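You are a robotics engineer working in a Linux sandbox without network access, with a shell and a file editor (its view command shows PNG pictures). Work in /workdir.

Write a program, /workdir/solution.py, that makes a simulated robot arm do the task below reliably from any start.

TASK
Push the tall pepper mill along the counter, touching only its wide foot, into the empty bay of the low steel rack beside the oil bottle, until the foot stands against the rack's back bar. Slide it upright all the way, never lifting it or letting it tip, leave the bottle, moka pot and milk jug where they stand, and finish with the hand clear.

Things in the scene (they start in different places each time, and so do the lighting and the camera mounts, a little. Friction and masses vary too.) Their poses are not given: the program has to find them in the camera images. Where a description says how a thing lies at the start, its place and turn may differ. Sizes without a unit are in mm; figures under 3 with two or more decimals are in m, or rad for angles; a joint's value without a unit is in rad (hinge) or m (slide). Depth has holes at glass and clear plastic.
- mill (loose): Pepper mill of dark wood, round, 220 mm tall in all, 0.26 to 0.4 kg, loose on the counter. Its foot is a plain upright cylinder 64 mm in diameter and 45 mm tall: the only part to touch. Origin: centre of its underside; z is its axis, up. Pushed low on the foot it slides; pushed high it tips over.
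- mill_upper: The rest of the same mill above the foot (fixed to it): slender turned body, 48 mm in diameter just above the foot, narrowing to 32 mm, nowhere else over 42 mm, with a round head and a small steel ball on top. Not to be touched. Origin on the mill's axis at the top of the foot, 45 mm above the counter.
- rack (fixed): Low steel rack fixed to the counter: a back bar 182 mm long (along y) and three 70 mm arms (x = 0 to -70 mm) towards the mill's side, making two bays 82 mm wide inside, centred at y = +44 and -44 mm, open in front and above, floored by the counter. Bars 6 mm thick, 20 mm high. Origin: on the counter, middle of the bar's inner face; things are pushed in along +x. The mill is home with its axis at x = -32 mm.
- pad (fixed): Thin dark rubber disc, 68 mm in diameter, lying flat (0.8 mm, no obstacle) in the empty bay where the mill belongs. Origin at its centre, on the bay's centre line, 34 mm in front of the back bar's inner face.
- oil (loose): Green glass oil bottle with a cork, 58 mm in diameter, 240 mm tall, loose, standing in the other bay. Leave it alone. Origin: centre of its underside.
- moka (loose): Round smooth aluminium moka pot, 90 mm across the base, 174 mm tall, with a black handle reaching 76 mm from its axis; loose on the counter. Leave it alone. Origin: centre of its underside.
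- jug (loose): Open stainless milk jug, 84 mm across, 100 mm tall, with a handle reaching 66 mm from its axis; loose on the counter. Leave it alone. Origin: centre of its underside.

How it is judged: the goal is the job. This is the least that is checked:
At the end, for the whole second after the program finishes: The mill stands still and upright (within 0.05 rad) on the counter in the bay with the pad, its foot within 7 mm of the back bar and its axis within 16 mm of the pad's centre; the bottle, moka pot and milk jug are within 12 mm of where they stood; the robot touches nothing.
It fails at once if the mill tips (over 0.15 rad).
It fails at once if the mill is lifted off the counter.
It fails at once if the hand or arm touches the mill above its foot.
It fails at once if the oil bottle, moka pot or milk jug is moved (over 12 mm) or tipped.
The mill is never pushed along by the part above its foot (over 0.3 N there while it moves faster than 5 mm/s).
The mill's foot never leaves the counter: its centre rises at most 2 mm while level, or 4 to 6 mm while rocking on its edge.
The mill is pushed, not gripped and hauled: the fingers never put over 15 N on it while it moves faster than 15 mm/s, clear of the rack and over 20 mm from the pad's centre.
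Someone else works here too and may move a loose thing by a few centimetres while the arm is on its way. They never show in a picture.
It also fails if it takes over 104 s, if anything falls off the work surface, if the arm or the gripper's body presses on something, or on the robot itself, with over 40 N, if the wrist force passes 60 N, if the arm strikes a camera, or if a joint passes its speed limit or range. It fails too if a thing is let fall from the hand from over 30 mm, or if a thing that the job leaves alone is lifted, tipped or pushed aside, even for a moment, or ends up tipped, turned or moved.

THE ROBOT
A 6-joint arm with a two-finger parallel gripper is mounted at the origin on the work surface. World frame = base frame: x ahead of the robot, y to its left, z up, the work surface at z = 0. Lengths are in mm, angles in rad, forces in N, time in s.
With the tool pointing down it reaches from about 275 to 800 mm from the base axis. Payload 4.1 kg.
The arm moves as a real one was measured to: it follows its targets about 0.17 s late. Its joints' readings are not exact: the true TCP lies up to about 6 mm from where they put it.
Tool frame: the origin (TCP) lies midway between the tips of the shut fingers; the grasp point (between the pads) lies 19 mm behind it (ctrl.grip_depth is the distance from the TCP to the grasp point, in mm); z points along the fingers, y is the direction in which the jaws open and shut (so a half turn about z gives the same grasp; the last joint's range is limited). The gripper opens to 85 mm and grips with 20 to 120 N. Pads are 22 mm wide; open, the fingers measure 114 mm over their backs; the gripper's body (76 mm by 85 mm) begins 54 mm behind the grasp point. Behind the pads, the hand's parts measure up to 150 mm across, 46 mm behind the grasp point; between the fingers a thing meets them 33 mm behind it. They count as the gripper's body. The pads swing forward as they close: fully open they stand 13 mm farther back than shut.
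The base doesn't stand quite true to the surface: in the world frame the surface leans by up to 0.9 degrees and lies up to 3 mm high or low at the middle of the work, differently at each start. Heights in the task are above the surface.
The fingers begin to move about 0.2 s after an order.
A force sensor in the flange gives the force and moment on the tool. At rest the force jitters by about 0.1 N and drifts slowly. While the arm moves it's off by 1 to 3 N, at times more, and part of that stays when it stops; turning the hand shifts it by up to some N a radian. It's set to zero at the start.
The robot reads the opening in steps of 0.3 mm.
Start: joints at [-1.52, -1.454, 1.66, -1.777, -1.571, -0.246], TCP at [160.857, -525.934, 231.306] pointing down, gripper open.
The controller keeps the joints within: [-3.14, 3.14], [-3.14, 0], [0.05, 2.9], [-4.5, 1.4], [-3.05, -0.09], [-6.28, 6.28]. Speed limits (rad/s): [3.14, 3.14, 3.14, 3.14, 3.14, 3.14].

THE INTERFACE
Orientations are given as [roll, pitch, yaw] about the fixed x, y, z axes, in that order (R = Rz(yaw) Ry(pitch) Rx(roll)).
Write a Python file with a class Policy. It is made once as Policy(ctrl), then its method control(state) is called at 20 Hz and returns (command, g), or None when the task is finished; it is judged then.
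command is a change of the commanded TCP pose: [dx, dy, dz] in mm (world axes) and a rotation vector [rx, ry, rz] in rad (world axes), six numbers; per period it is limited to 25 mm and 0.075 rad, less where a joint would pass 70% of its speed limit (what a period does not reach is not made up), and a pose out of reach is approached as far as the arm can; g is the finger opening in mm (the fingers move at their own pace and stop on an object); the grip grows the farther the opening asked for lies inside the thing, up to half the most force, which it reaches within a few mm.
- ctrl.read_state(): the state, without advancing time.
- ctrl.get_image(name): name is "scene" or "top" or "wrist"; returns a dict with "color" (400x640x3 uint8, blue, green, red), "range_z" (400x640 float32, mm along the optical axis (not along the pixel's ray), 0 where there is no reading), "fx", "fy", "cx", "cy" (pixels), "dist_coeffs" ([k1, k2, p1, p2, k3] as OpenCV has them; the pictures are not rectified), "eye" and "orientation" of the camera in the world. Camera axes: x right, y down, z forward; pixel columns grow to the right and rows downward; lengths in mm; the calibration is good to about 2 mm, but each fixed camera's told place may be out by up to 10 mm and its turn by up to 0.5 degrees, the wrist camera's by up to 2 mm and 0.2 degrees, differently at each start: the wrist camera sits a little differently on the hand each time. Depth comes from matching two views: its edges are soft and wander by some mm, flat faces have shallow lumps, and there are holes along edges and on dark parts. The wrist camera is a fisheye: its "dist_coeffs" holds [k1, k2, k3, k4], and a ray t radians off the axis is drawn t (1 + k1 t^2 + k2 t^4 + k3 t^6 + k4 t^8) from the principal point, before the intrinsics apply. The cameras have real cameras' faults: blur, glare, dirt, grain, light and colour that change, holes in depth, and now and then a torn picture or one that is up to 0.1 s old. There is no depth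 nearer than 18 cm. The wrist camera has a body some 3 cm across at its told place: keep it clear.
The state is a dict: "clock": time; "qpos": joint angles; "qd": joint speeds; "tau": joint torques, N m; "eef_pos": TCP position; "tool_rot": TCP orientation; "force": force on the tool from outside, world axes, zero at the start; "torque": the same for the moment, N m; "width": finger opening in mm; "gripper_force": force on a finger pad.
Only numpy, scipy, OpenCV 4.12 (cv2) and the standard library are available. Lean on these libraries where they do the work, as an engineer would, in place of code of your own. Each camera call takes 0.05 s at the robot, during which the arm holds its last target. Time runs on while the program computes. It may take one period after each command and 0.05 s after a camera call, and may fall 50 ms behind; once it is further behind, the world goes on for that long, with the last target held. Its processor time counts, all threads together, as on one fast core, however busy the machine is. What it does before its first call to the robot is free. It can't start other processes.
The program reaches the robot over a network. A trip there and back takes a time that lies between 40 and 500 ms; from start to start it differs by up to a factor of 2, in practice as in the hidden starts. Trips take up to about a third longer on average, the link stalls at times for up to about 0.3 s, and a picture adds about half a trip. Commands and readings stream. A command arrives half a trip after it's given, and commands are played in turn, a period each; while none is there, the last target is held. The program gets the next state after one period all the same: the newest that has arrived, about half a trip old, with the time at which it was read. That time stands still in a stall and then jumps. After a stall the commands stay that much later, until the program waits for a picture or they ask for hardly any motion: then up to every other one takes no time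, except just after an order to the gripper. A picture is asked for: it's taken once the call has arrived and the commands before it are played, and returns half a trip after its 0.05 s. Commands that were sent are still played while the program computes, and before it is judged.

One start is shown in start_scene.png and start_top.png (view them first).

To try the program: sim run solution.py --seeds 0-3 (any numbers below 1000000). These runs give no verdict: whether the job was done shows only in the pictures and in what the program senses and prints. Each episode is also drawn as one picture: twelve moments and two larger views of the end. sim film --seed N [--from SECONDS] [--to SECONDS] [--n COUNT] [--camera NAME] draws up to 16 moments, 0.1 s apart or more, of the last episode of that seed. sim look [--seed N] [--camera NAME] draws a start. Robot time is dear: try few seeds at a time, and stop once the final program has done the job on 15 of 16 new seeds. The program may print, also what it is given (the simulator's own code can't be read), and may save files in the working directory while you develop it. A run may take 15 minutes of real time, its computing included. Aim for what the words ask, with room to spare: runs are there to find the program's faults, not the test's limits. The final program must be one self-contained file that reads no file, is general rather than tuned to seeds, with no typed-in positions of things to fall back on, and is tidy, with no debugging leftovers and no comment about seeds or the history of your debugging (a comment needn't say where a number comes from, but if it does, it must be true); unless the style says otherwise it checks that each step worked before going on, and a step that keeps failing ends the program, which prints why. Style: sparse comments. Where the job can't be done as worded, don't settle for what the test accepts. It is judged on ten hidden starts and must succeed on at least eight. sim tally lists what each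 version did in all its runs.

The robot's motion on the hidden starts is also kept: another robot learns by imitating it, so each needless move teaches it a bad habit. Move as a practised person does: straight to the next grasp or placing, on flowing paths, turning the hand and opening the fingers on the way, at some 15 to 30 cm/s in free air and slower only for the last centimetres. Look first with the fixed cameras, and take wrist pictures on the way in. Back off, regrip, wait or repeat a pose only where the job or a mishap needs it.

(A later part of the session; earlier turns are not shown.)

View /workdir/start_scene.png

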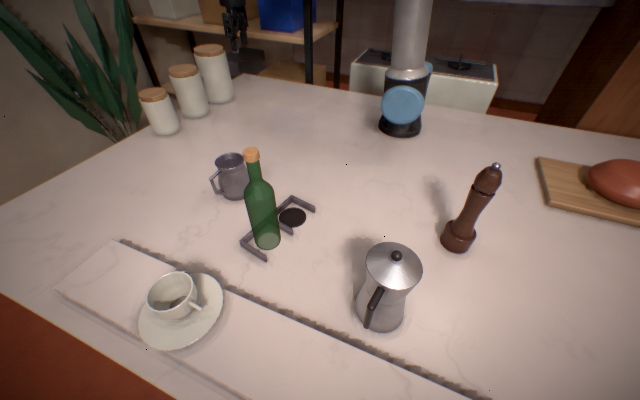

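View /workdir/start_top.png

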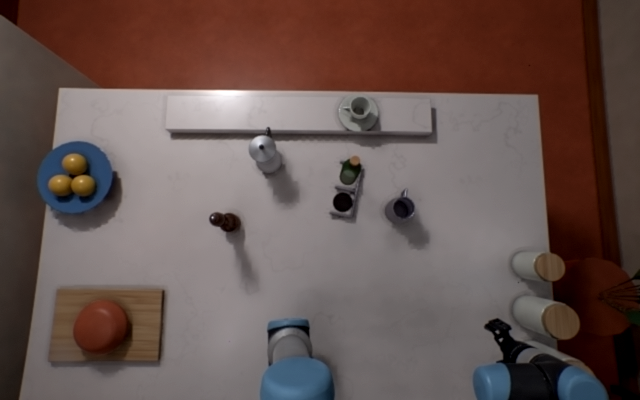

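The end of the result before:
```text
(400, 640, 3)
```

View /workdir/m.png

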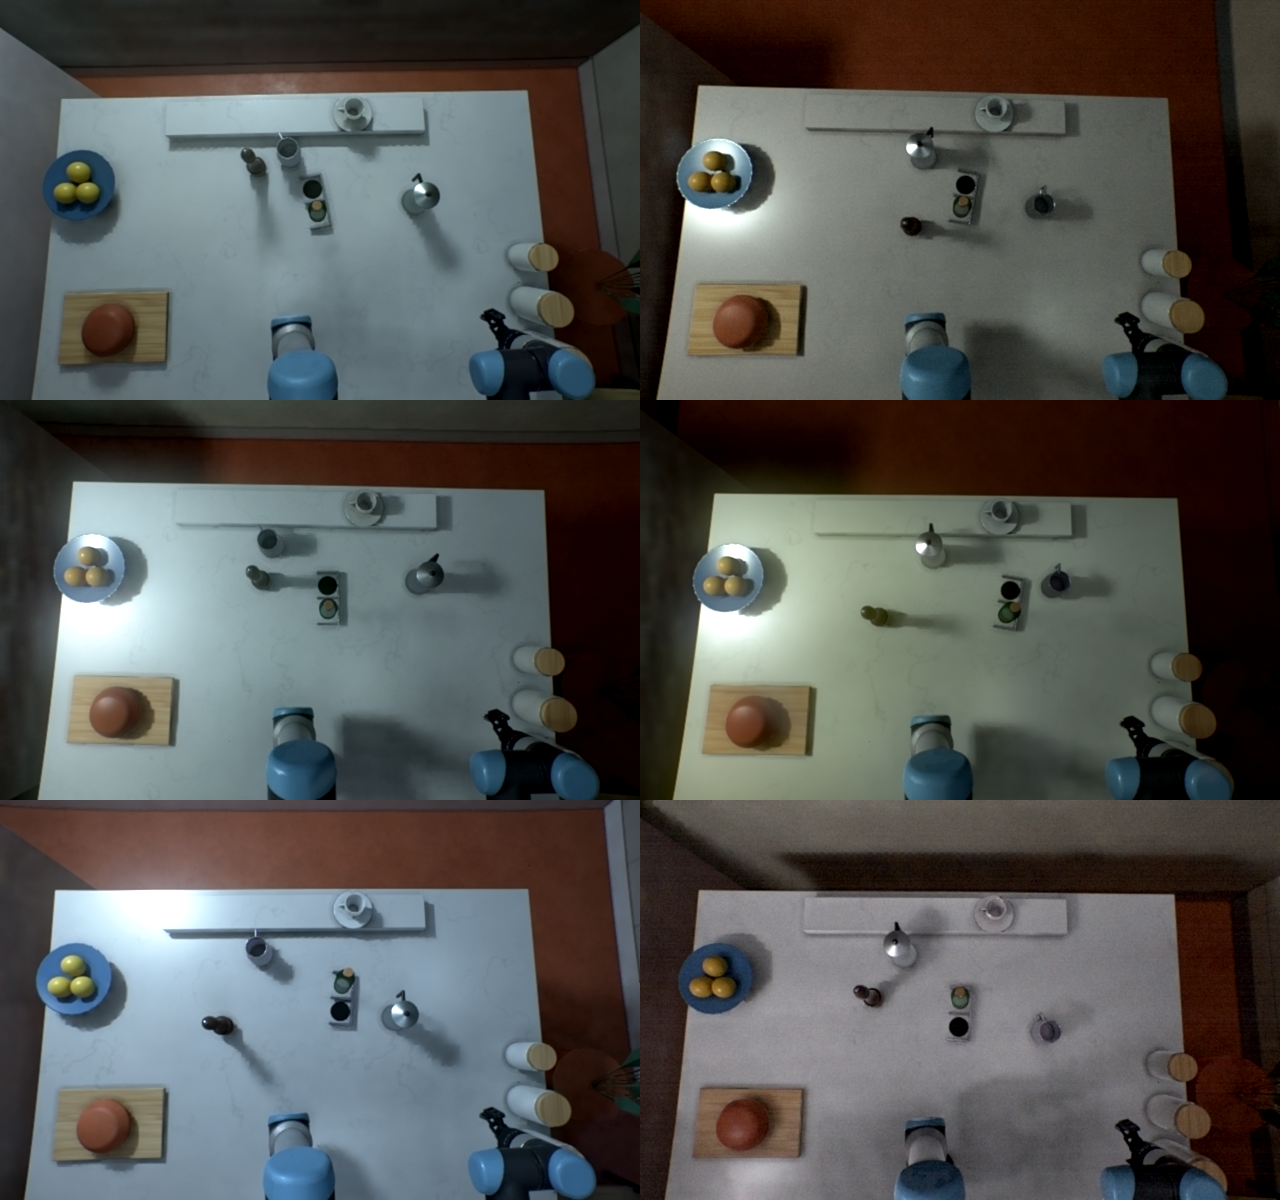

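```bash
cd /workdir; mkdir -p data; cat > cap.py <<'E'
import pickle, time, os, glob
class Policy:
    def __init__(s, ctrl):
        s.c=ctrl
    def control(s, st):
        d={'st':st}
        for n in ('top','scene','wrist'):
            d[n]=s.c.get_image(n); print(n, s.c.read_state()['clock'])
        d['top2']=s.c.get_image('top'); d['scene2']=s.c.get_image('scene')
        k=len(glob.glob('/workdir/data/c*.pkl'))
        pickle.dump(d,open(f'/workdir/data/c_{time.time():.3f}_{os.getpid()}.pkl','wb'))
        print(st, s.c.grip_depth, [a for a in dir(s.c) if a[0]!='_'])
        for n in ('top','scene','wrist'): print(n,{k:v for k,v in d[n].items() if k not in('color','range_z')})
        return None
E
time sim run cap.py --seeds 0-1; ls data pics
```

```text
seed 0: ran (2.44 s)
  peaks (forces smoothed over 0.04 s; joint_speed as a share of its limit): {'wrist_N': 0.03, 'joint_speed': 0.0}
  printed:
    top 0.1667
    scene 0.4
    wrist 0.625
    {'clock': 0.0, 'qpos': array([-1.5201  , -1.4535  ,  1.660008, -1.777296, -1.5708  , -0.246108]), 'qd': array([ 5.79252840e-04, -1.38181375e-04, -5.21430806e-04, -3.45617064e-04,
            2.75105802e-05,  1.60052057e-04]), 'tau': array([-1.13954523e-01, -2.77553120e+01, -2.26801659e+01, -2.54094560e+00,
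           -3.20648255e-03,  8.68103654e-03]), 'eef_pos': array([ 160.85695686, -525.92990486,  231.30185795]), 'tool_rot': array([ 3.14159112e+00,  8.97079868e-06, -1.27399200e+00]), 'force': array([0., 0., 0.]), 'torque': array([-7.12216829e-05, -1.00211183e-03,  6.06187869e-04]), 'gripper_force': 0.0, 'width': 85.488} 18.700000000000003 ['MotionError', 'get_image', 'grip_depth', 'read_state']
    top {'fx': 354.7666666666667, 'fy': 354.7666666666667, 'cx': 319.5, 'cy': 199.5, 'dist_coeffs': array([-0.05,  0.06,  0.  ,  0.  ,  0.  ]), 'eye': array([ 409.4872857 ,  -93.57145728, 1194.28046384]), 'orientation': array([-3.01526014,  0.00669848, -1.5809721 ])}
    scene {'fx': 273.99999999999994, 'fy': 273.99999999999994, 'cx': 319.5, 'cy': 199.5, 'dist_coeffs': array([-0.0076,  0.0103,  0.    ,  0.    ,  0.    ]), 'eye': array([951.70198338,  92.66635075, 518.16157137]), 'orientation': array([-2.37376102, -0.01824992,  1.97213972])}
    wrist {'fx': 213.9, 'fy': 214.26, 'cx': 328.5, 'cy': 198.61, 'dist_coeffs': array([-0.01846, -0.00686,  0.00147, -0.0001 ]), 'eye': array([ 172.57052641, -610.30502573,  373.77376116]), 'orientation': array([ 2.81024730e+00,  9.21032957e-05, -2.84437091e+00])}
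seed 1: ran (2.48 s)
  peaks (forces smoothed over 0.04 s; joint_speed as a share of its limit): {'wrist_N': 0.04, 'joint_speed': 0.0}
  printed:
    top 0.175
    scene 0.3917
    wrist 0.625
    {'clock': 0.0, 'qpos': array([-1.5201  , -1.4535  ,  1.659996, -1.777296, -1.5708  , -0.246096]), 'qd': array([-3.03660779e-04,  5.51533133e-05, -7.59936441e-04,  3.04083394e-04,
            4.19752003e-04,  6.86620515e-04]), 'tau': array([ 3.83304132e-01, -2.81136943e+01, -2.26167440e+01, -2.52374046e+00,
            4.12740713e-02,  2.03185482e-02]), 'eef_pos': array([ 160.85717199, -525.93414471,  231.307662  ]), 'tool_rot': array([ 3.14158820e+00, -2.66767054e-06, -1.27400400e+00]), 'force': array([0., 0., 0.]), 'torque': array([0.01161505, 0.00774292, 0.00437668]), 'gripper_force': 0.0, 'width': 85.488} 18.700000000000003 ['MotionError', 'get_image', 'grip_depth', 'read_state']
    top {'fx': 354.7666666666667, 'fy': 354.7666666666667, 'cx': 319.5, 'cy': 199.5, 'dist_coeffs': array([-0.05,  0.06,  0.  ,  0.  ,  0.  ]), 'eye': array([ 400.88384513,  -70.84044437, 1211.95572176]), 'orientation': array([-3.01892128,  0.00384008, -1.5910647 ])}
    scene {'fx': 273.99999999999994, 'fy': 273.99999999999994, 'cx': 319.5, 'cy': 199.5, 'dist_coeffs': array([-0.0076,  0.0103,  0.    ,  0.    ,  0.    ]), 'eye': array([962.33409387,  74.87046433, 468.10486559]), 'orientation': array([-2.33218313, -0.0105568 ,  1.90500963])}
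    wrist {'fx': 213.9, 'fy': 214.26, 'cx': 328.5, 'cy': 198.61, 'dist_coeffs': array([-0.01846, -0.00686,  0.00147, -0.0001 ]), 'eye': array([ 172.57083719, -610.30500374,  373.77409813]), 'orientation': array([ 2.81024753e+00,  9.20044080e-05, -2.84437076e+00])}
2 run
data:
c_1799216849.449_1245.pkl
c_1799216852.246_1243.pkl

pics:
look_1.png
look_2.png
look_3.png
look_4.png
look_5.png
look_6.png

real	0m12.345s
user	0m0.053s
sys	0m0.013s
```

```bash
cd /workdir; sed -i '/print/d' cap.py; sed -i "s/d\[n\]=s.c.get_image(n).*//" cap.py; cat > cap.py <<'E'
import pickle, time, os
class Policy:
    def __init__(s, ctrl):
        s.c=ctrl
    def control(s, st):
        d={'st':st}
        for n in ('top','scene'):
            d[n]=s.c.get_image(n)
        f=f'c_{time.time():.3f}_{os.getpid()}.pkl'
        pickle.dump(d,open('/workdir/data/'+f,'wb'))
        print(f, s.c.read_state()['clock'])
        return None
E
sim run cap.py --seeds 2-19 > cap.log; python3 - <<'E'
import re,os,pickle,glob
t=open('cap.log').read()
for s,f,c in re.findall(r'seed (\d+):.*?(c_\S+pkl) (\S+)',t,re.S):
    os.rename('data/'+f,f'data/s{s}.pkl'); print(s,c)
for f in glob.glob('data/c_*'):
    d=pickle.load(open(f,'rb')); os.rename(f,'data/s0.pkl' if abs(d['top']['eye'][0]-409.487)<.1 else 'data/s1.pkl')
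E
cat > v.py <<'E'
import pickle,cv2,numpy as np
from scipy.spatial.transform import Rotation as Rot
def cloud(im):
    K=np.array([[im['fx'],0,im['cx']],[0,im['fy'],im['cy']],[0,0,1]])
    uv=np.stack(np.meshgrid(np.arange(640.),np.arange(400.)),-1).reshape(-1,1,2)
    D=np.array(im['dist_coeffs'],float)
    n=(cv2.fisheye.undistortPoints(uv,K,D) if len(D)==4 else cv2.undistortPoints(uv,K,D)).reshape(400,640,2)
    R=Rot.from_euler('xyz',im['orientation']).as_matrix()
    return (np.dstack([n,np.ones((400,640))])*im['range_z'][...,None])@R.T+im['eye']
def hm(im,lo=-20,hi=60):
    P=cloud(im); c=cv2.applyColorMap(np.clip((P[...,2]-lo)/(hi-lo)*255,0,255).astype(np.uint8),cv2.COLORMAP_TURBO); c[im['range_z']==0]=0; return c
if __name__=='__main__':
    rows=[]
    for s in (0,4):
        d=pickle.load(open(f'data/s{s}.pkl','rb'))
        t=d['top'];sc=d['scene']
        z=lambda a:cv2.resize(a[100:300,180:500],None,fx=2,fy=2,interpolation=cv2.INTER_NEAREST)
        rows.append(np.hstack([z(t['color']),z(hm(t)),z(hm(t,0,255))]))
        rows.append(np.hstack([sc['color'],hm(sc),hm(sc,0,255)]))
    cv2.imwrite('m.png',np.vstack(rows))
E
python3 v.py
```

View /workdir/m.png

```text
2 0.4583
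3 0.3917
4 0.5417
5 0.5
6 0.4417
7 0.3833
8 0.4583
9 0.375
10 0.3917
11 0.7417
12 0.4333
13 0.475
14 0.4083
15 0.5333
16 0.625
17 0.3833
18 0.3583
19 0.4667
```

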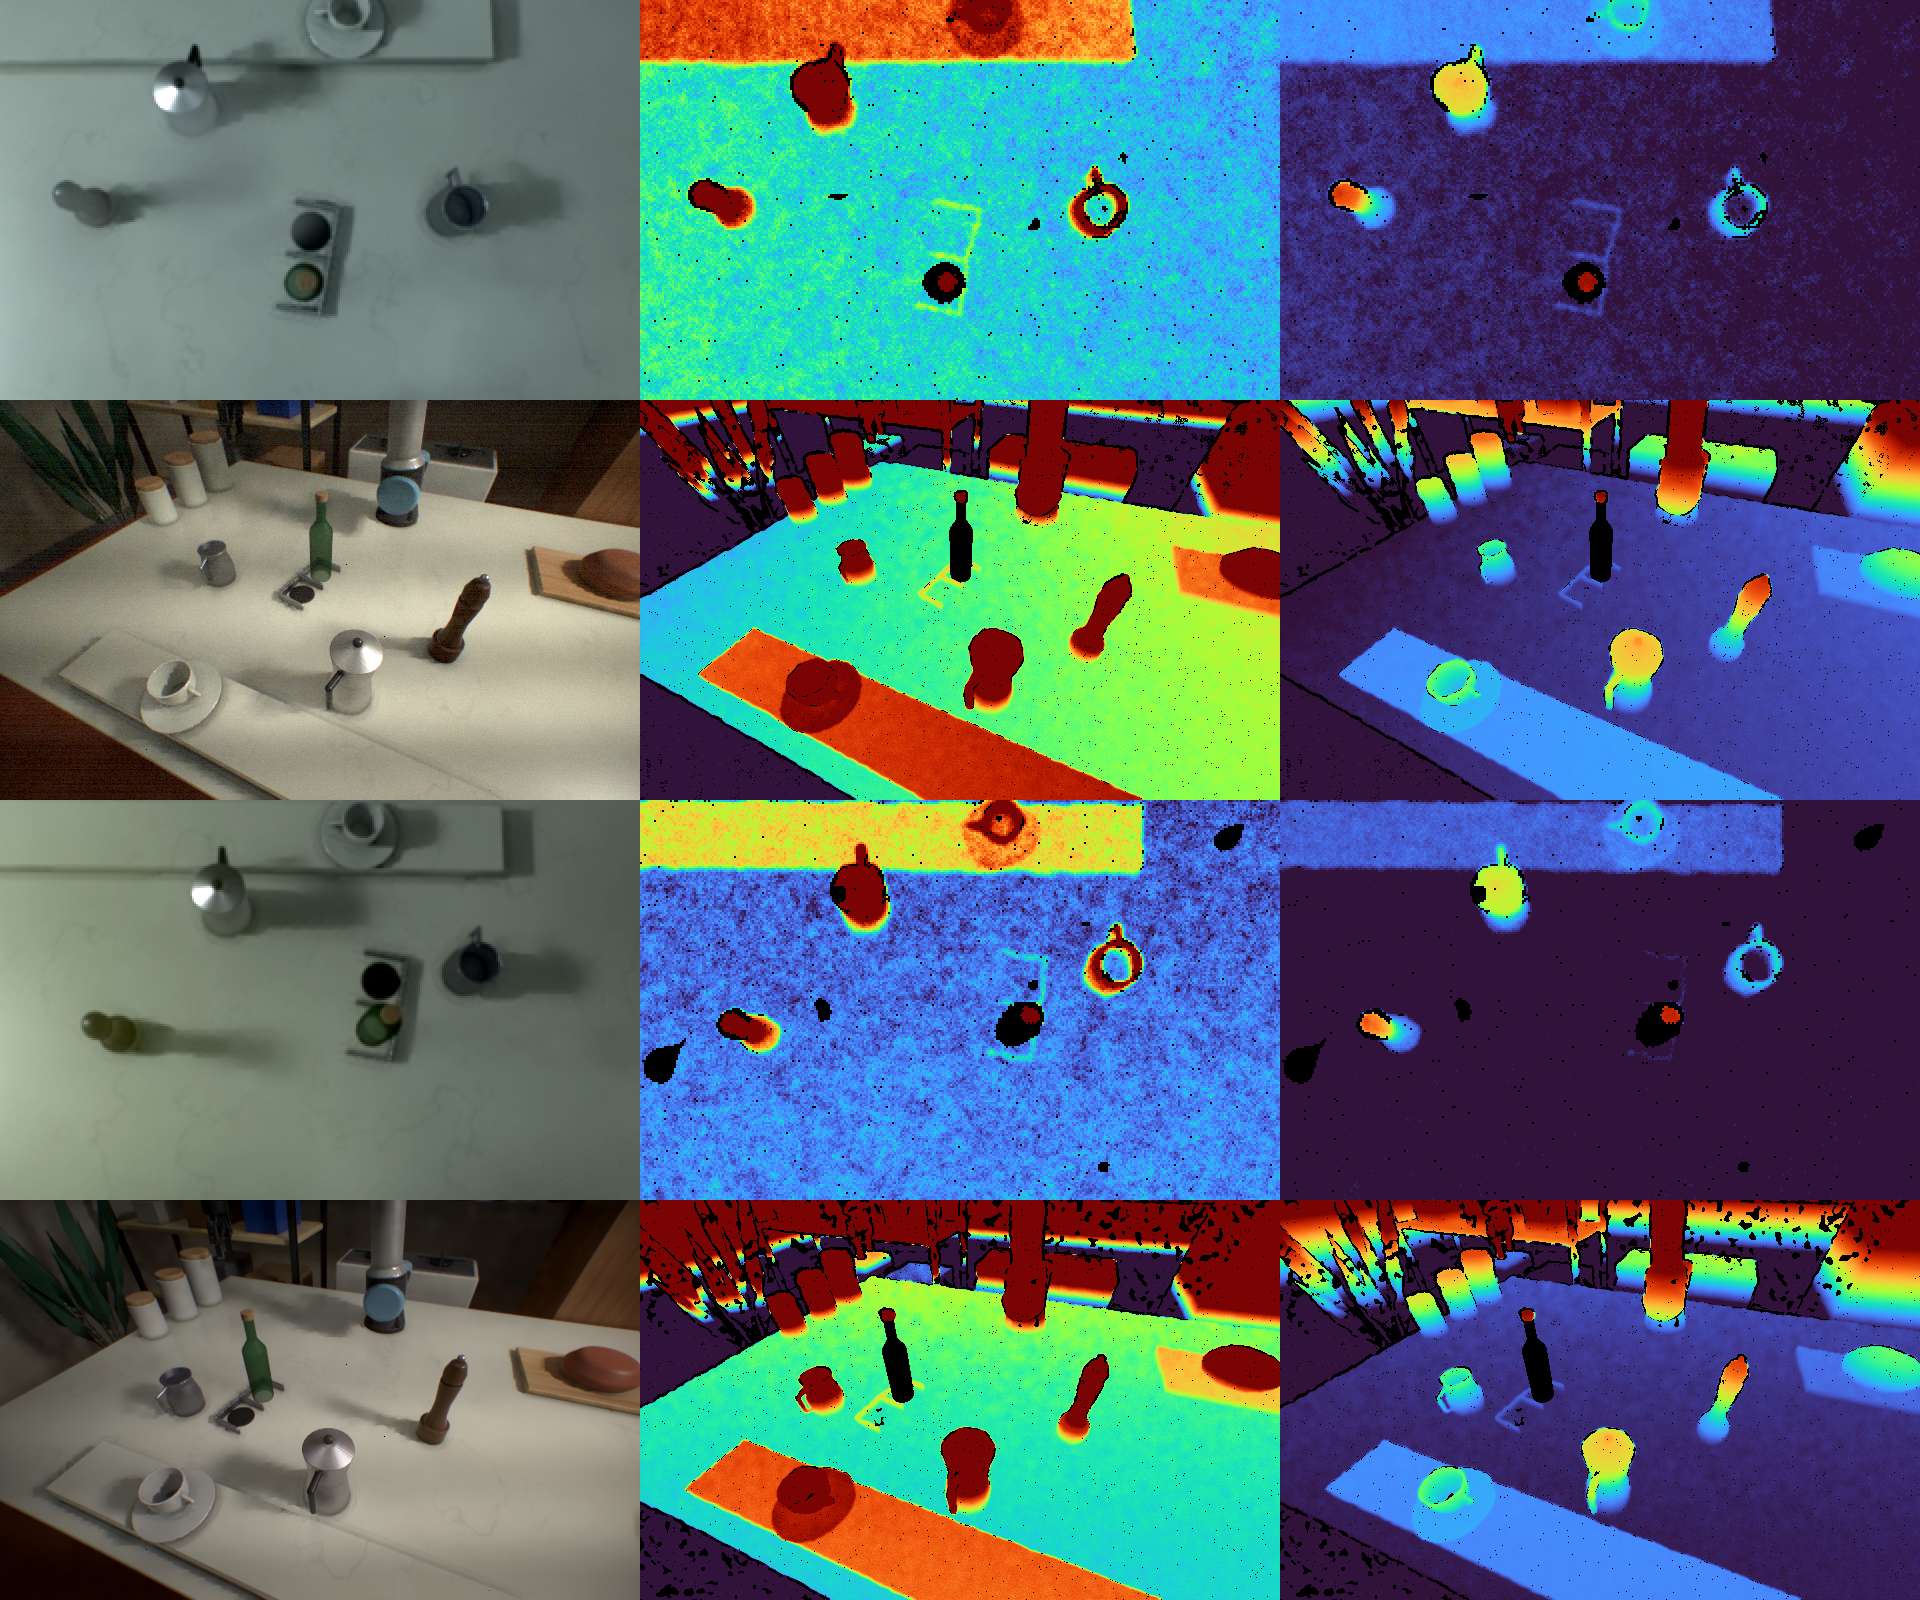

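```bash
cd /workdir; cat > v2.py <<'E'
from v import *
def plane(P,ok):
    m=ok&(P[...,0]>250)&(P[...,0]<720)&(abs(P[...,1])<450)&(abs(P[...,2])<35)
    Q=P[m][::5];A=np.c_[Q[:,:2]-[500,0],np.ones(len(Q))];k=np.ones(len(Q),bool)
    for t in (15,8,5,5):
        c=np.linalg.lstsq(A[k],Q[k,2],rcond=None)[0];k=abs(A@c-Q[:,2])<t
    return c,(A@c-Q[:,2])[k].std()
def proj(im,X):
    K=np.array([[im['fx'],0,im['cx']],[0,im['fy'],im['cy']],[0,0,1]])
    R=Rot.from_euler('xyz',im['orientation']).as_matrix()
    C=((X.reshape(-1,3)-im['eye'])@R).reshape(-1,1,3);D=np.array(im['dist_coeffs'],float)
    if len(D)==4: uv=cv2.fisheye.projectPoints(C,np.zeros(3),np.zeros(3),K,D)[0]
    else: uv=cv2.projectPoints(C,np.zeros(3),np.zeros(3),K,D)[0]
    return uv.reshape(X.shape[:-1]+(2,)).astype(np.float32)
if __name__=='__main__':
  t=[]
  for s in range(20):
    d=pickle.load(open(f'data/s{s}.pkl','rb'))
    o=[]
    for n in('top','scene'):
        im=d[n];P=cloud(im);c,sd=plane(P,im['range_z']>0);o+=[np.round(c*[57.3,57.3,1],2),round(sd,2)]
        if n=='top':
            Y,X=np.meshgrid(np.arange(480,-480,-2.),np.arange(850,250,-2.))
            uv=proj(im,np.dstack([X,Y,c[0]*(X-500)+c[1]*Y+c[2]]))
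            a=cv2.remap(im['color'],uv,None,cv2.INTER_CUBIC);a=np.clip(a*(170/np.median(a,axis=(0,1))),0,255).astype(np.uint8)
            cv2.putText(a,str(s),(5,290),0,.7,(0,0,255),2);t.append(a)
    print(s,*o,d['scene']['eye'].round())
  cv2.imwrite('m.png',np.vstack([np.hstack(t[i:i+4]) for i in range(0,20,4)]))
E
python3 v2.py
```

View /workdir/m.png

```text
0 [-0.1   0.6   5.26] 2.46 [-0.38  0.82 13.46] 1.18 [952.  93. 518.]
1 [-0.91  0.3  -3.17] 2.48 [-0.67  0.11 -4.01] 1.13 [962.  75. 468.]
2 [0.29 0.66 6.11] 2.49 [ 0.09  1.   -6.25] 1.16 [968. 103. 497.]
3 [ 0.75 -0.09  4.49] 2.51 [ 0.99  0.07 -6.84] 1.18 [963.  90. 502.]
4 [-0.61  0.01 -8.22] 2.48 [-0.85 -0.23  8.91] 1.17 [971. 117. 500.]
5 [-0.1   0.78 -7.33] 2.52 [-0.23  0.47  4.27] 1.16 [960.  80. 501.]
6 [-0.59 -0.1   7.73] 2.45 [-0.4   0.3   3.82] 1.16 [960.  92. 505.]
7 [0.74 0.64 5.97] 2.47 [0.12 0.79 4.43] 1.11 [939.  79. 480.]
8 [-0.37 -0.19  4.77] 2.49 [-0.03 -0.39 -2.88] 1.17 [988.  98. 470.]
9 [-0.45 -0.38 -4.94] 2.5 [-0.45  0.08  0.43] 1.14 [962. 109. 479.]
10 [-0.67  0.73 -0.05] 2.49 [-0.36  0.61  2.07] 1.14 [960. 103. 496.]
11 [ 0.07 -0.35 -1.37] 2.5 [ 0.09 -0.39 -4.88] 1.18 [943. 117. 495.]
12 [ 0.63 -0.2  -3.36] 2.52 [ 0.85 -0.66 -6.21] 1.18 [952. 110. 511.]
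13 [0.02 0.43 4.13] 2.49 [-0.27  0.21 -2.54] 1.2 [979.  98. 498.]
14 [ 0.43 -0.44 -1.97] 2.49 [ 0.49  0.11 -2.89] 1.14 [966.  93. 493.]
15 [-0.24  0.85  1.31] 2.49 [ 0.24  0.99 -9.26] 1.11 [951.  67. 482.]
16 [-0.07 -0.71  4.88] 2.48 [-0.08 -0.05 -8.83] 1.2 [978. 100. 482.]
17 [-0.11  0.86 -0.27] 2.46 [0.32 0.67 0.89] 1.19 [965.  80. 502.]
18 [ 0.76  0.43 -9.6 ] 2.53 [ 0.97  0.4  -4.35] 1.13 [958. 100. 484.]
19 [ 0.69  0.53 -1.17] 2.46 [0.19 0.52 1.27] 1.17 [975.  90. 492.]
```

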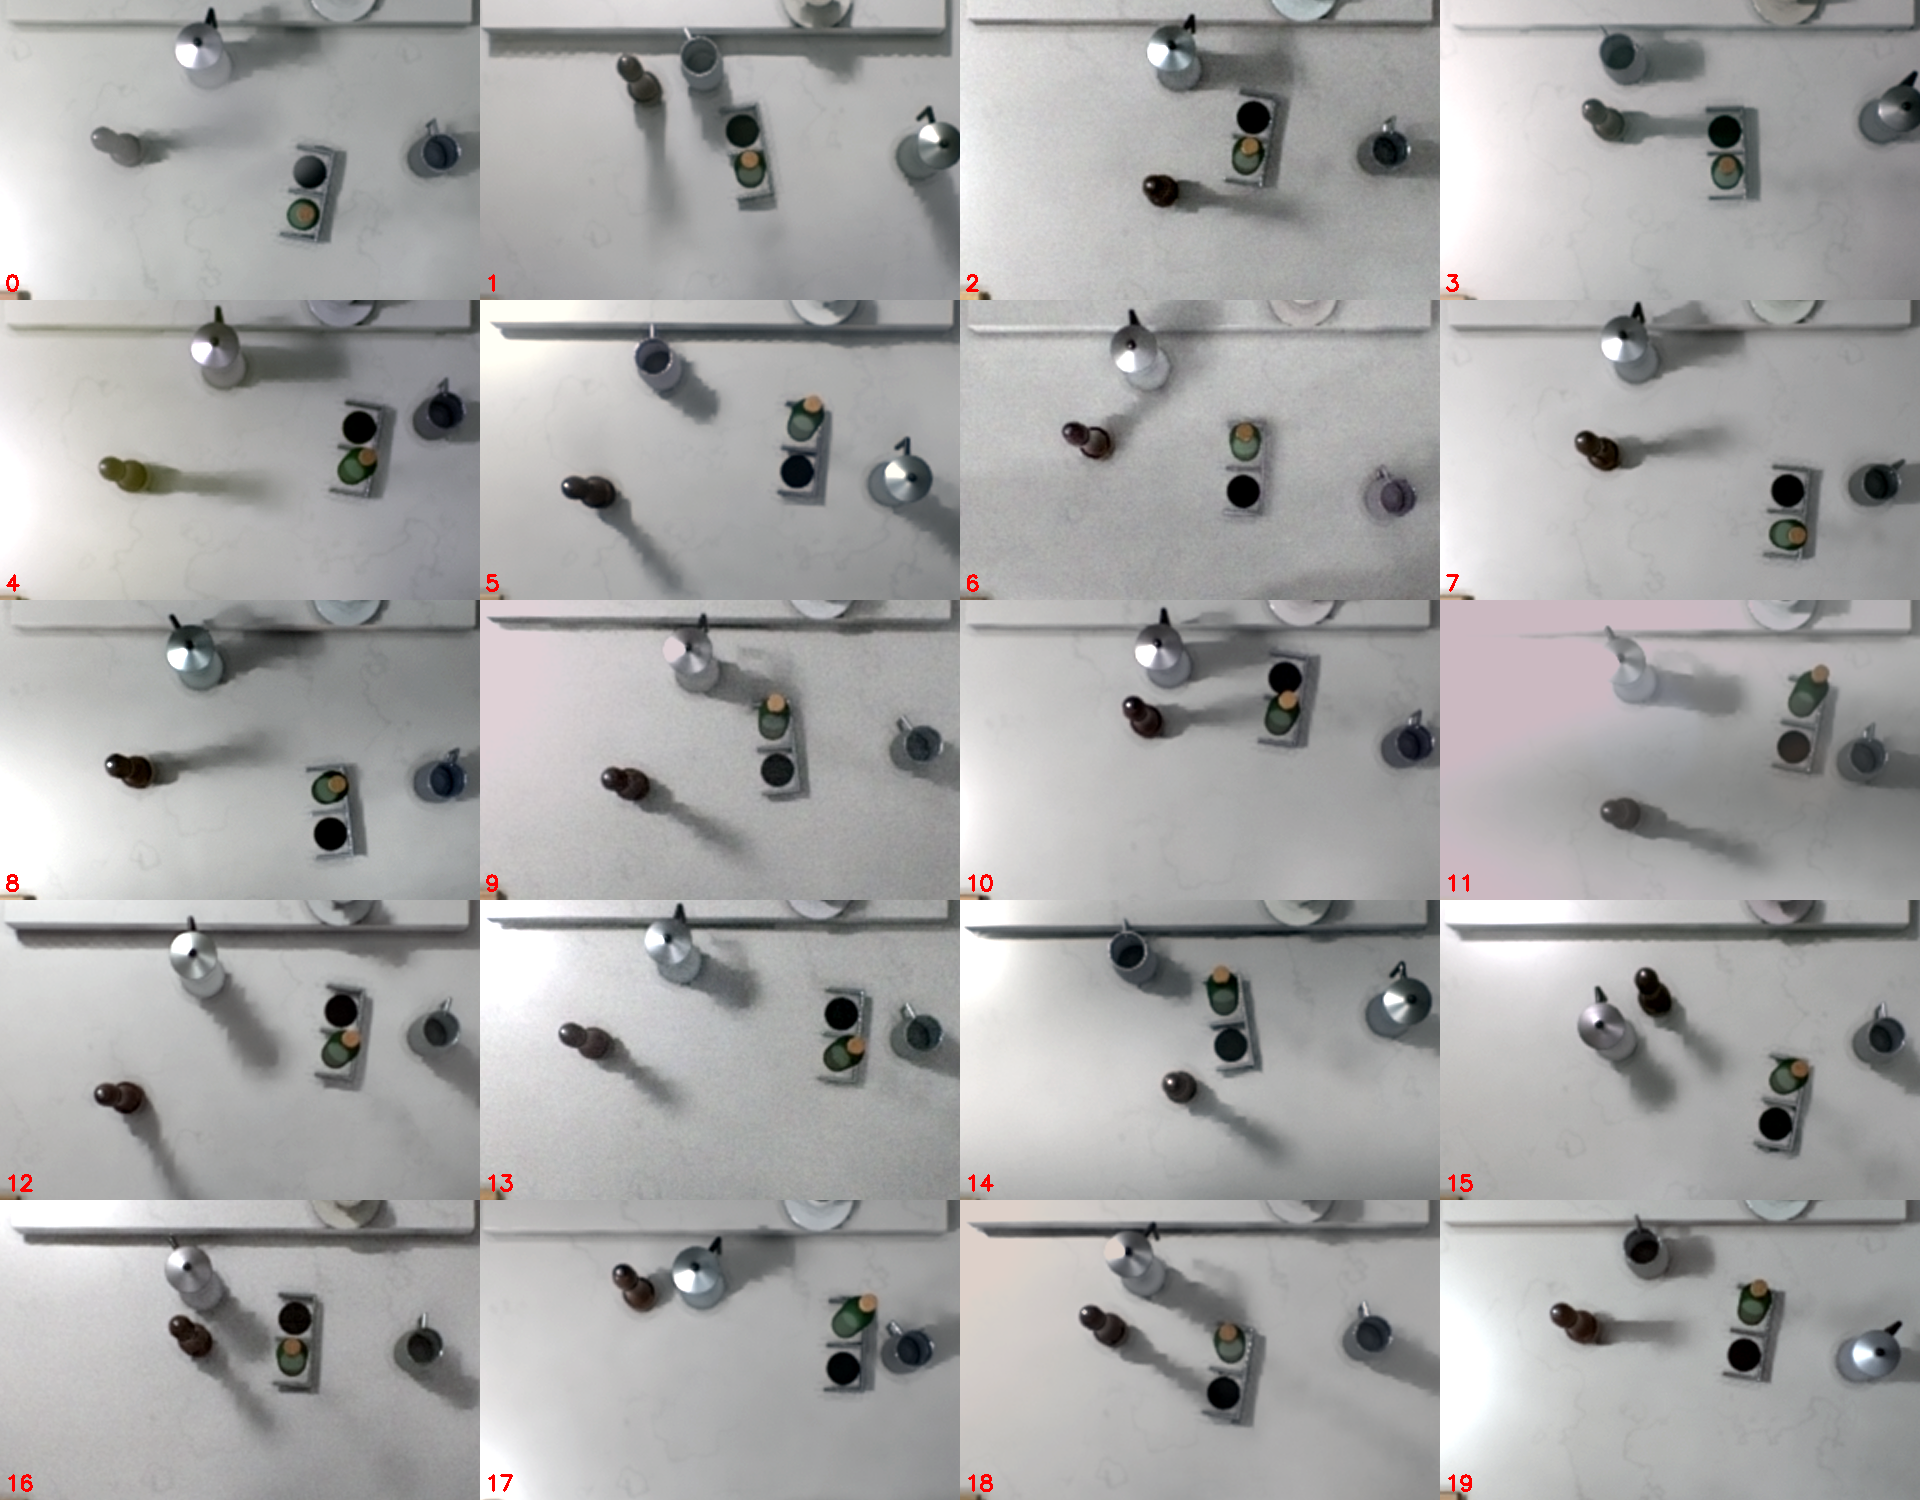

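```bash
cd /workdir; cat > v3.py <<'E'
from v2 import *
from scipy import ndimage as ni
from scipy.optimize import least_squares
allp=[]
for s in range(20):
    d=pickle.load(open(f'data/s{s}.pkl','rb'));im=d['scene'];P=cloud(im);ok=im['range_z']>0;c,_=plane(P,ok)
    P[...,2]-=c[0]*(P[...,0]-500)+c[1]*P[...,1]+c[2]
    m=ok&(P[...,2]>190)&(P[...,2]<215)&(P[...,0]>330)&(P[...,0]<760)&(P[...,1]>0)&(P[...,1]<400)
    x=np.median(P[m][:,:2],0)
    Q=P[ok&(np.linalg.norm(P[...,:2]-x,axis=2)<60)&(P[...,2]>6)]
    F=Q[(Q[:,2]>10)&(Q[:,2]<36)]
    x=least_squares(lambda x:np.linalg.norm(F[:,:2]-x,axis=1)-32,x-[10,0],loss='cauchy',f_scale=2).x
    v=im['eye'][:2]-x;v/=np.linalg.norm(v);q=Q[:,:2]-x
    allp.append(np.c_[q@v,q@[-v[1],v[0]],Q[:,2]]);print(s,x.round(),len(Q),len(F))
A=np.vstack(allp)
img=np.full((960,1200,3),255,np.uint8)
for a,b,z in A:
    if abs(b)<7: cv2.circle(img,(int(200+a*4),int(940-z*4)),1,(0,0,0),-1)
    cv2.circle(img,(int(700+b*4),int(940-z*4)),1,(0,0,0),-1)
for z in range(0,225,5):
    m=(abs(A[:,2]-z)<2.5)&(abs(A[:,1])<7)
    if m.any(): print(z,np.median(np.hypot(A[m,0],A[m,1])).round(1),end='; ')
d=pickle.load(open('data/s1.pkl','rb'))
img[:400,880:]=cv2.resize(d['wrist']['color'],(320,400))
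cv2.imwrite('m.png',img)
E
python3 v3.py
```

View /workdir/m.png

```text
0 [537. 215.] 2270 266
1 [678. 131.] 2800 330
2 [452.  77.] 1544 224
3 [595. 145.] 2181 283
4 [489. 204.] 1918 258
5 [464. 234.] 2069 282
6 [566. 204.] 2321 312
7 [533. 155.] 2055 251
8 [511. 205.] 2176 296
9 [463. 170.] 1856 262
10 [604. 107.] 1752 116
11 [427. 101.] 1576 232
12 [452. 214.] 1882 276
13 [542. 237.] 2247 288
14 [474.  32.] 1555 212
15 [642.  43.] 2170 259
16 [586. 120.] 1156 21
17 [670. 150.] 2583 306
18 [585. 170.] 2044 141
19 [577. 185.] 2278 290
5 32.2; 10 31.9; 15 32.0; 20 32.1; 25 32.3; 30 32.3; 35 32.2; 40 32.0; 45 27.9; 50 23.3; 55 21.7; 60 20.6; 65 19.3; 70 18.3; 75 17.6; 80 17.3; 85 17.2; 90 17.0; 95 16.6; 100 16.5; 105 16.4; 110 16.9; 115 17.3; 120 17.8; 125 18.3; 130 18.8; 135 19.4; 140 19.8; 145 20.2; 150 20.8; 155 20.9; 160 18.6; 165 17.4; 170 19.9; 175 20.6; 180 21.0; 185 20.8; 190 19.4; 195 17.7; 200 15.7; 205 10.1; 210 6.6; 215 6.3; 220 5.1;
```

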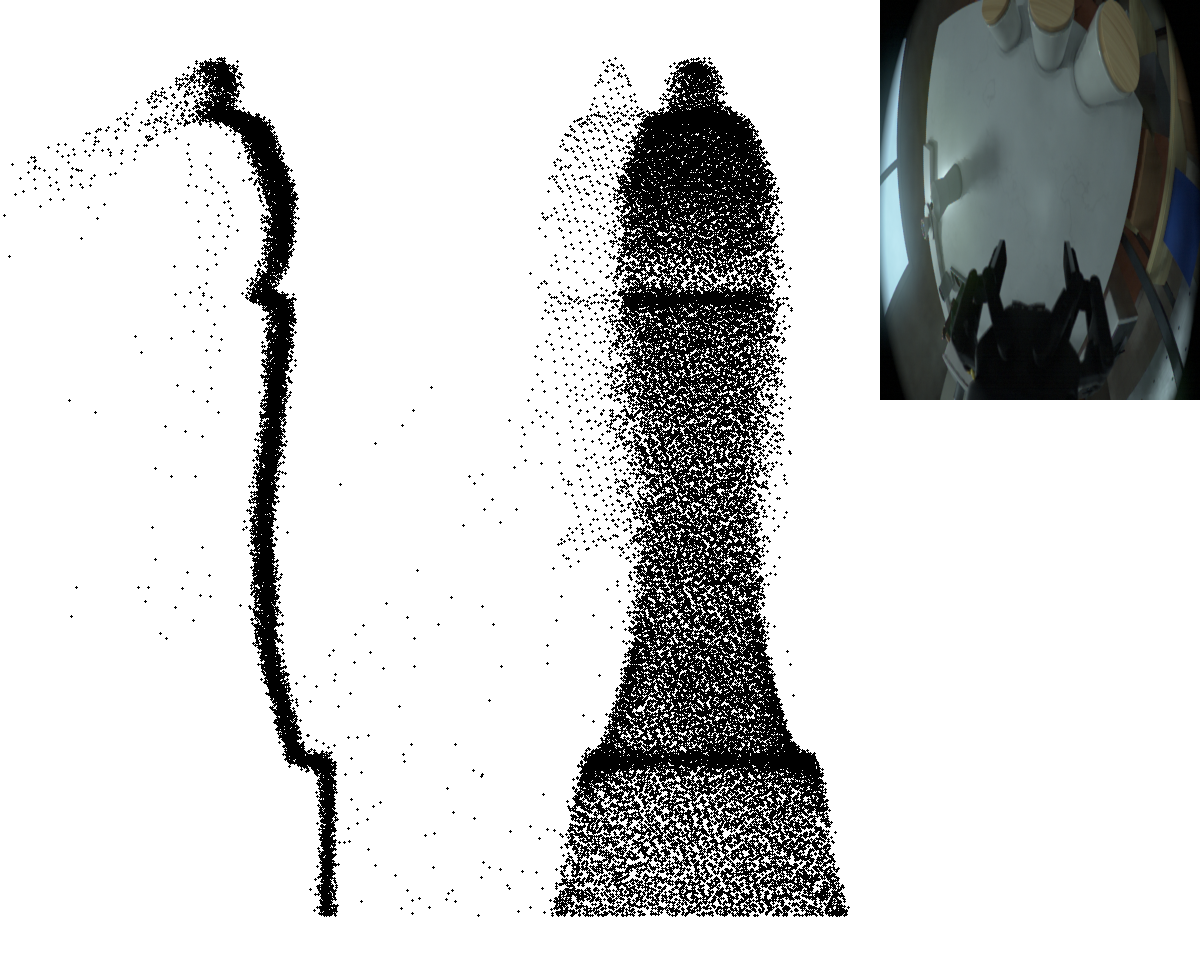

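```bash
cd /workdir; cat > p1.py <<'E'
"""Slide the pepper mill into the rack's empty bay, cradling its foot between two fingertips."""
from dataclasses import dataclass

import cv2
import numpy as np
from scipy import ndimage
from scipy.interpolate import BSpline
from scipy.optimize import least_squares
from scipy.spatial import cKDTree
from scipy.spatial.transform import Rotation, Slerp

cv2.setNumThreads(1)

DT = 0.05
UP = np.array([0.0, 0.0, 1.0])

FOOT_R, PAD_R, BOTTLE_R, BAY_PITCH = 32.0, 34.0, 29.0, 88.0
HOME_X, MOUTH_X = 2.0, -36.0  # mill's axis at the bar, and the arms' tips, from the pad's centre
MILL_OUTLINE = np.array([  # radius, height
    (32, 0), (32, 45), (24, 45.1), (20.6, 60), (17.6, 75), (16.3, 102), (17.8, 120), (21, 158),
    (17.4, 164), (21, 176), (20.8, 185), (16, 200), (7, 206), (6.5, 216), (0, 220)])


class Failure(Exception):
    pass


def unit(angle):
    return np.stack([np.cos(angle), np.sin(angle)], -1)


def bearing(v):
    return np.arctan2(v[..., 1], v[..., 0])


def wrap(angle):
    return (angle + np.pi) % (2 * np.pi) - np.pi


def norm(v):
    return np.linalg.norm(v, axis=-1)


def resample(line, step):
    s = np.r_[0, np.cumsum(norm(np.diff(line, axis=0)))]
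    t = np.linspace(0, s[-1], int(s[-1] / step) + 2)
    return np.stack([np.interp(t, s, c) for c in line.T], -1)


MILL_SKIN = cKDTree(resample(MILL_OUTLINE, 0.25))


# ---------------------------------------------------------------- seeing

class View:
    """One picture; its points are x, y and height above the counter as this camera sees it."""
    _rays = {}

    def __init__(self, name, image):
        self.name = name
        self.K = np.array([[image["fx"], 0, image["cx"]], [0, image["fy"], image["cy"]], [0, 0, 1]])
        self.D = np.array(image["dist_coeffs"], float)
        self.lens = cv2.fisheye if name == "wrist" else cv2
        self.R = Rotation.from_euler("xyz", image["orientation"]).as_matrix()
        self.eye = np.array(image["eye"], float)
        self.shade = np.log(cv2.GaussianBlur(image["color"].astype(np.float32).mean(2), (0, 0), 0.7) + 8)

        depth = image["range_z"]
        if name not in self._rays:
            uv = np.indices(depth.shape, float)[::-1].reshape(2, -1).T
            xy = self.lens.undistortPoints(np.ascontiguousarray(uv[:, None]), self.K, self.D)
            self._rays[name] = np.c_[xy[:, 0], np.ones(len(uv))].reshape(*depth.shape, 3)
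        valid = (depth > 0) & (norm(self._rays[name]) < 3.5)
        box = np.ones((3, 3), np.uint8)
        spread = cv2.dilate(depth, box) - cv2.erode(np.where(valid, depth, np.float32(1e5)), box)
        points = (self._rays[name][valid] * depth[valid, None]) @ self.R.T + self.eye
        near = (norm(points[:, :2]) < 1100) & (points[:, 0] > 0) & (points[:, 2] > -40)
        self.points = points[near]
        self.smooth = (spread < 0.03 * depth)[valid][near]
        self.plane = self._fit_counter()
        self.points[:, 2] -= self.counter_z(self.points[:, :2])

    def _fit_counter(self):
        p = self.points[::7]
        p = p[(norm(p[:, :2]) < 780) & (p[:, 0] > 250) & (abs(p[:, 2]) < 30)]
        if len(p) < 500:
            raise Failure(f"the {self.name} camera does not show the counter")
        rows = np.c_[p[:, :2], np.ones(len(p))]
        plane = np.array([0, 0, np.median(p[:, 2])])
        for band in (14, 8, 5, 4):
            keep = abs(rows @ plane - p[:, 2]) < band
            plane = np.linalg.lstsq(rows[keep], p[keep, 2], rcond=None)[0]
        return plane

    def counter_z(self, xy):
        return xy @ self.plane[:2] + self.plane[2]

    def shift(self, offset):
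        self.eye[:2] += offset
        self.points[:, :2] += offset
        self.plane[2] -= self.plane[:2] @ offset

    def pixels(self, xy, height=0.0):
        world = np.concatenate([xy, (self.counter_z(xy) + height)[..., None]], -1)
        local = ((world - self.eye) @ self.R).reshape(-1, 1, 3)
        uv = self.lens.projectPoints(local, np.zeros(3), np.zeros(3), self.K, self.D)[0]
        return uv.reshape(xy.shape)

    def sample(self, uv):
        return ndimage.map_coordinates(self.shade, [uv[..., 1], uv[..., 0]], order=1, mode="nearest")

    def select(self, low, high, centre=(0, 0), radius=np.inf):
        p = self.points[(self.points[:, 2] > low) & (self.points[:, 2] < high)]
        return p[norm(p[:, :2] - centre) < radius]


def clusters(points, least, cell=8.0):
    if not len(points):
        return []
    index = ((points[:, :2] - points[:, :2].min(0)) / cell).astype(int)
    grid = np.zeros(index.max(0) + 1, bool)
    grid[tuple(index.T)] = True
    labels = ndimage.label(grid, np.ones((3, 3)))[0][tuple(index.T)]
    return [points[labels == k] for k in np.flatnonzero(np.bincount(labels) >= least)]


def fit_mill(view, guess):
    """The mill's axis from depth near a guess, or None if what stands there has another shape."""
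    def misfit(axis, p):
        return MILL_SKIN.query(np.c_[norm(p[:, :2] - axis), p[:, 2]])[0]

    axis = np.array(guess)
    for radius, scale in ((48, 5.0), (40, 1.5)):
        p = view.select(8, 225, axis, radius)
        if len(p) < 60:
            return None
        p = p[::len(p) // 400 + 1]
        axis = least_squares(misfit, axis, args=(p,), loss="cauchy", f_scale=scale, max_nfev=15,
                             diff_step=0.3 / np.maximum(abs(axis), 1)).x
    good = misfit(axis, p) < 4
    tall = len(np.unique(p[good, 2] // 20)) >= 4
    return axis if good.mean() > 0.6 and tall else None


def find_mill(view, near=(0, 0), within=820):
    for head in sorted(clusters(view.select(180, 212, near, within), 10), key=len, reverse=True):
        if np.ptp(head[:, :2], axis=0).max() < 90:
            axis = fit_mill(view, np.median(head[:, :2], 0))
            if axis is not None:
                return axis
    return None


def find_corks(view, near=(0, 0), within=820):
    """Small things afloat at the bottle's height: the glass under the cork gives no depth."""
    corks = []
    for top in clusters(view.select(224, 250, near, within), 8):
        centre = np.median(top[:, :2], 0)
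        if np.percentile(norm(top[:, :2] - centre), 80) < 20 and len(view.select(250, 400, centre, 60)) < 8:
            corks.append(centre)
    return corks


def find_pad(view, near, within):
    """The dark disc's centre and the share of its rim that shows, or None."""
    cell = 2.0
    span = np.arange(-within - 44, within + 45, cell)
    grid = np.stack(np.meshgrid(span, span, indexing="ij"), -1) + near
    plan = view.sample(view.pixels(grid))
    spokes = unit(np.linspace(0, 2 * np.pi, 48, endpoint=False))
    score = np.zeros_like(plan)
    for spoke in spokes:
        outer, inner, core = (np.roll(plan, -np.rint(spoke * r / cell).astype(int), (0, 1)) for r in (38, 29, 16))
        score += np.clip(outer - np.maximum(inner, core), -0.3, 0.4)
    score[norm(grid - near) > within] = -np.inf
    centre = grid[np.unravel_index(score.argmax(), score.shape)]

    radii = np.arange(PAD_R - 6, PAD_R + 6.1, 0.25)
    for _ in range(2):
        level = np.exp(view.sample(view.pixels(centre + spokes[:, None] * radii[:, None])))
        rise = np.gradient(level, axis=1)
        clear = (level.max(1) > 1.2 * level[:, 0]) & (level[:, 0] < 1.5 * np.percentile(level[:, 0], 30))
        if clear.sum() < 12:
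            return None
        rim = (centre + spokes * radii[rise.argmax(1), None])[clear]
        fit = least_squares(lambda c: norm(rim - c) - PAD_R, centre, loss="cauchy", f_scale=1.0)
        centre = fit.x
    share = (abs(fit.fun) < 2).sum() / len(spokes)
    return (centre, share) if share >= 0.4 else None


@dataclass
class Rack:
    pad: np.ndarray
    yaw: float  # the direction in which things are pushed in
    side: int  # +1 if the bottle's bay is to the left of the pad's

    def axes(self):
        return np.array([unit(self.yaw), unit(self.yaw + np.pi / 2)])

    def world(self, local):
        return self.pad + np.asarray(local) @ self.axes()

    def local(self, xy):
        return (xy - self.pad) @ self.axes().T

    def bar_distance(self, xy):
        """Distance to the nearest bar's centre line."""
        local = self.local(xy)
        x, y = local[..., 0], self.side * local[..., 1]
        back = np.hypot(x - 37, y - np.clip(y, -44, 132))
        arm_y = np.clip(np.rint((y + 44) / BAY_PITCH), 0, 2) * BAY_PITCH - 44
        return np.minimum(back, np.hypot(x - np.clip(x, MOUTH_X + 3, 37), y - arm_y))


def fit_rack(view, guess):
    """The rack turned to fit the low ridges round the pad, and the number of points on them."""
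    low = view.select(6, 24, guess.pad, 160)[:, :2]
    if len(low) < 30:
        return guess, 0
    low = low[::len(low) // 1500 + 1]
    turned = [Rack(guess.pad, guess.yaw + turn, guess.side) for turn in np.radians(np.arange(-20, 21, 2))]
    best = max(turned, key=lambda rack: np.exp(-(rack.bar_distance(low) / 6) ** 2).sum())
    low = low[best.bar_distance(low) < 12]
    if len(low) < 30:
        return guess, 0
    fit = least_squares(lambda q: Rack(best.pad + q[:2], best.yaw + q[2] / 100, best.side).bar_distance(low),
                        np.zeros(3), loss="cauchy", f_scale=3.0, max_nfev=20)
    fit_rack.dbg = fit.x
    return Rack(best.pad, best.yaw + fit.x[2] / 100, best.side), int((fit.fun < 5).sum())
E
cat > t1.py <<'E'
from p1 import *
import pickle,time
np.set_printoptions(precision=1,suppress=True)
for s in range(20):
    d=pickle.load(open(f'data/s{s}.pkl','rb'))
    for n in('top','scene'):
        t=[time.process_time()]
        v=View(n,d[n]);t.append(time.process_time())
        m=find_mill(v);t.append(time.process_time());c=find_corks(v);t.append(time.process_time())
        p=find_pad(v,c[0],110) if c else None;t.append(time.process_time())
        o=''
        if p:
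            b=bearing(c[0]-p[0]);side=1 if m is None or (p[0]-m)@unit(b-np.pi/2)>0 else -1
            r,k=fit_rack(v,Rack(p[0],b-side*np.pi/2,side));o=f'{p[0]} {p[1]:.2f} yaw {np.degrees(wrap(r.yaw)):.1f} n{k} cork{r.local(c[0])} {fit_rack.dbg} m-p {m-p[0] if m is not None else None}'
        print(s,n[:3],m,len(c),o,(np.diff(t)*1000).round())
E
OMP_NUM_THREADS=1 python3 t1.py
```

```text
0 top [547.5 220.9] 1  [288.  25.   3.  23.]
0 sce [537.6 213.9] 2  [168.  31.   6.  23.]
1 top [669.7 149.4] 1 [589.1 -43.8] 0.94 yaw -78.6 n264 cork[ -1.3 -87. ] [-0.2  1.2  1.5] m-p [ 80.6 193.2] [50. 21.  4. 23.]
1 sce [679.2 130.4] 1 [599.6 -60.3] 0.81 yaw -79.5 n525 cork[ -0.7 -75.2] [3.1 1.8 1. ] m-p [ 79.6 190.7] [46. 35.  4. 22.]
2 top [466.7  70.8] 1 [ 615.6 -105.8] 0.98 yaw -97.6 n243 cork[ -0.2 -92.8] [0.6 1.2 0.2] m-p [-149.   176.5] [45. 23.  3. 22.]
2 sce [452.4  75.4] 2  [48. 31.  5. 24.]
3 top [596.8 139.2] 1 [587.1 -88. ] 0.60 yaw -88.1 n246 cork[ -0.7 -91.1] [-0.4 -0.3  0.7] m-p [  9.8 227.2] [44. 21.  2. 23.]
3 sce [593.4 145. ] 2  [45. 28.  6. 24.]
4 top [497.3 210. ] 1 [ 595.9 -237.4] 0.85 yaw -99.3 n210 cork[ -2.6 -88.3] [-1.5  0.8 -0.6] m-p [-98.5 447.4] [43. 19.  3. 23.]
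4 sce [490.1 204.2] 2  [46. 28.  7. 26.]
5 top [465.  237.3] 1 [ 507.5 -153.4] 0.92 yaw -94.1 n200 cork[ 2. 87.] [-0.3 -2.7  2.3] m-p [-42.4 390.7] [44. 19.  3. 23.]
5 sce [464.1 233.9] 1 [ 512.1 -156.9] 0.67 yaw -95.0 n432 cork[-4.  95.7] [ 2.   1.8 -0.6] m-p [-48.  390.8] [46. 29.  3. 22.]
6 top [561.6 200.6] 1 [468.1 -85. ] 0.90 yaw -93.1 n238 cork[ 0.4 86. ] [ 0.7 -1.   0.5] m-p [ 93.5 285.6] [72. 34.  5. 33.]
6 sce [566.3 204. ] 1 [473.7 -84.4] 0.73 yaw -92.8 n365 cork[-3.9 98.5] [ 2.5  1.4 -0.4] m-p [ 92.6 288.5] [76. 52. 11. 31.]
7 top [538.5 148.1] 1 [ 469.5 -213.7] 0.69 yaw -96.4 n260 cork[  3.4 -89.5] [ 0.5 -2.2 -0.3] m-p [ 69.  361.8] [51. 19.  3. 23.]
7 sce [532.4 153.7] 2  [47. 30.  5. 25.]
8 top [506.  200.8] 1 [ 383.4 -179.7] 0.94 yaw -83.4 n254 cork[-3.4 88.3] [-0.2 -0.3 -0.4] m-p [122.6 380.6] [43. 26.  3. 23.]
8 sce [510.8 205.3] 1  [47. 29.  6. 22.]
9 top [482.9 174.7] 1 [ 510.2 -113.3] 0.94 yaw -85.4 n218 cork[-5.3 87.4] [ 0.1 -0.7  0.9] m-p [-27.3 288.1] [43. 19.  3. 23.]
9 sce [464.3 169.9] 2  [47. 32.  7. 24.]
10 top [606.2 101.4] 1 [ 694.5 -169.4] 0.62 yaw -98.9 n216 cork[  2.4 -87.2] [-1.   0.5  0.8] m-p [-88.3 270.9] [73. 37.  4. 39.]
10 sce [604.8 106. ] 1 [ 694.7 -164.8] 0.94 yaw -98.3 n603 cork[ -4.5 -80.7] [1.6 1.4 2.1] m-p [-89.9 270.8] [49. 32.  5. 22.]
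11 top [421.5 105.3] 1 [ 556.7 -226.5] 0.98 yaw -101.1 n218 cork[-3.7 85. ] [ 1.   0.8 -0.9] m-p [-135.1  331.8] [66. 48.  3. 35.]
11 sce [427.1 100.7] 1 [ 564.1 -231.9] 0.85 yaw -100.2 n471 cork[-8.5 91.6] [ 1.7  1.8 -2.3] m-p [-137.   332.6] [71. 51.  5. 35.]
12 top [452.4 220.3] 1 [ 628.3 -201.2] 0.81 yaw -96.4 n200 cork[ -4.1 -93.9] [-0.9  1.2  0.9] m-p [-175.9  421.6] [69. 35.  4. 34.]
12 sce [450.9 214.4] 1 [ 628.8 -206.4] 0.96 yaw -97.5 n457 cork[ -6.8 -84.5] [1.7 1.5 1. ] m-p [-177.9  420.8] [71. 47.  6. 36.]
13 top [560.  241.5] 1 [ 622.7 -241.7] 0.96 yaw -95.2 n218 cork[ -1. -90.] [0.6 0.7 1.2] m-p [-62.7 483.2] [66. 37.  4. 35.]
13 sce [542.2 236.9] 1 [ 603.6 -248.8] 0.85 yaw -95.3 n457 cork[ -6.1 -80.3] [2.4 1.1 0.6] m-p [-61.4 485.8] [71. 37.  5. 21.]
14 top [473.2  37. ] 1 [559.9 -60.5] 0.85 yaw -80.2 n221 cork[-0.2 83.3] [ 0.9 -1.4 -0.2] m-p [-86.7  97.5] [45. 26.  3. 23.]
14 sce [472.5  30.6] 1 [558.1 -64.8] 0.67 yaw -81.3 n382 cork[-0.6 96.7] [ 3.4  0.9 -0.6] m-p [-85.6  95.4] [45. 28.  3. 22.]
15 top [648.6  49.9] 1 [ 403.2 -189.6] 0.88 yaw -99.5 n220 cork[ 3.  86.6] [-0.2  1.2 -0. ] m-p [245.4 239.5] [44. 57.  3. 23.]
15 sce [642.2  41.1] 2  [45. 28.  5. 26.]
16 top [566.3  88.8] 1 [ 613.7 -108.9] 0.85 yaw -94.0 n232 cork[ -2.2 -90.1] [ 1.7 -0.4 -1.1] m-p [-47.4 197.7] [44. 27.  3. 23.]
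16 sce [576.7  99.7] 1 [622.9 -96.5] 0.88 yaw -93.2 n530 cork[ -4.  -79.2] [3.2 1.  1.5] m-p [-46.2 196.2] [45. 28.  6. 22.]
17 top [655.7 154. ] 1 [ 514.3 -245.7] 0.77 yaw -95.4 n219 cork[-3.3 84.9] [ 0.2  2.3 -0.4] m-p [141.4 399.7] [43. 20.  3. 23.]
17 sce [669.9 148.2] 2  [46. 31.  6. 23.]
18 top [585.5 174. ] 1 [464.3 -46. ] 0.85 yaw -98.9 n214 cork[ 4.9 83.7] [ 0.7 -1.7  2.3] m-p [121.2 220. ] [42. 20.  2. 22.]
18 sce [583.1 169.3] 2  [46. 31.  5. 24.]
19 top [591.5 189.3] 1 [ 540.5 -127.6] 0.79 yaw -100.1 n226 cork[ 1.4 80.2] [ 0.5  0.4 -1.8] m-p [ 51.  316.8] [45. 24.  3. 23.]
19 sce [576.7 184.3] 2  [45. 27.  6. 26.]
```

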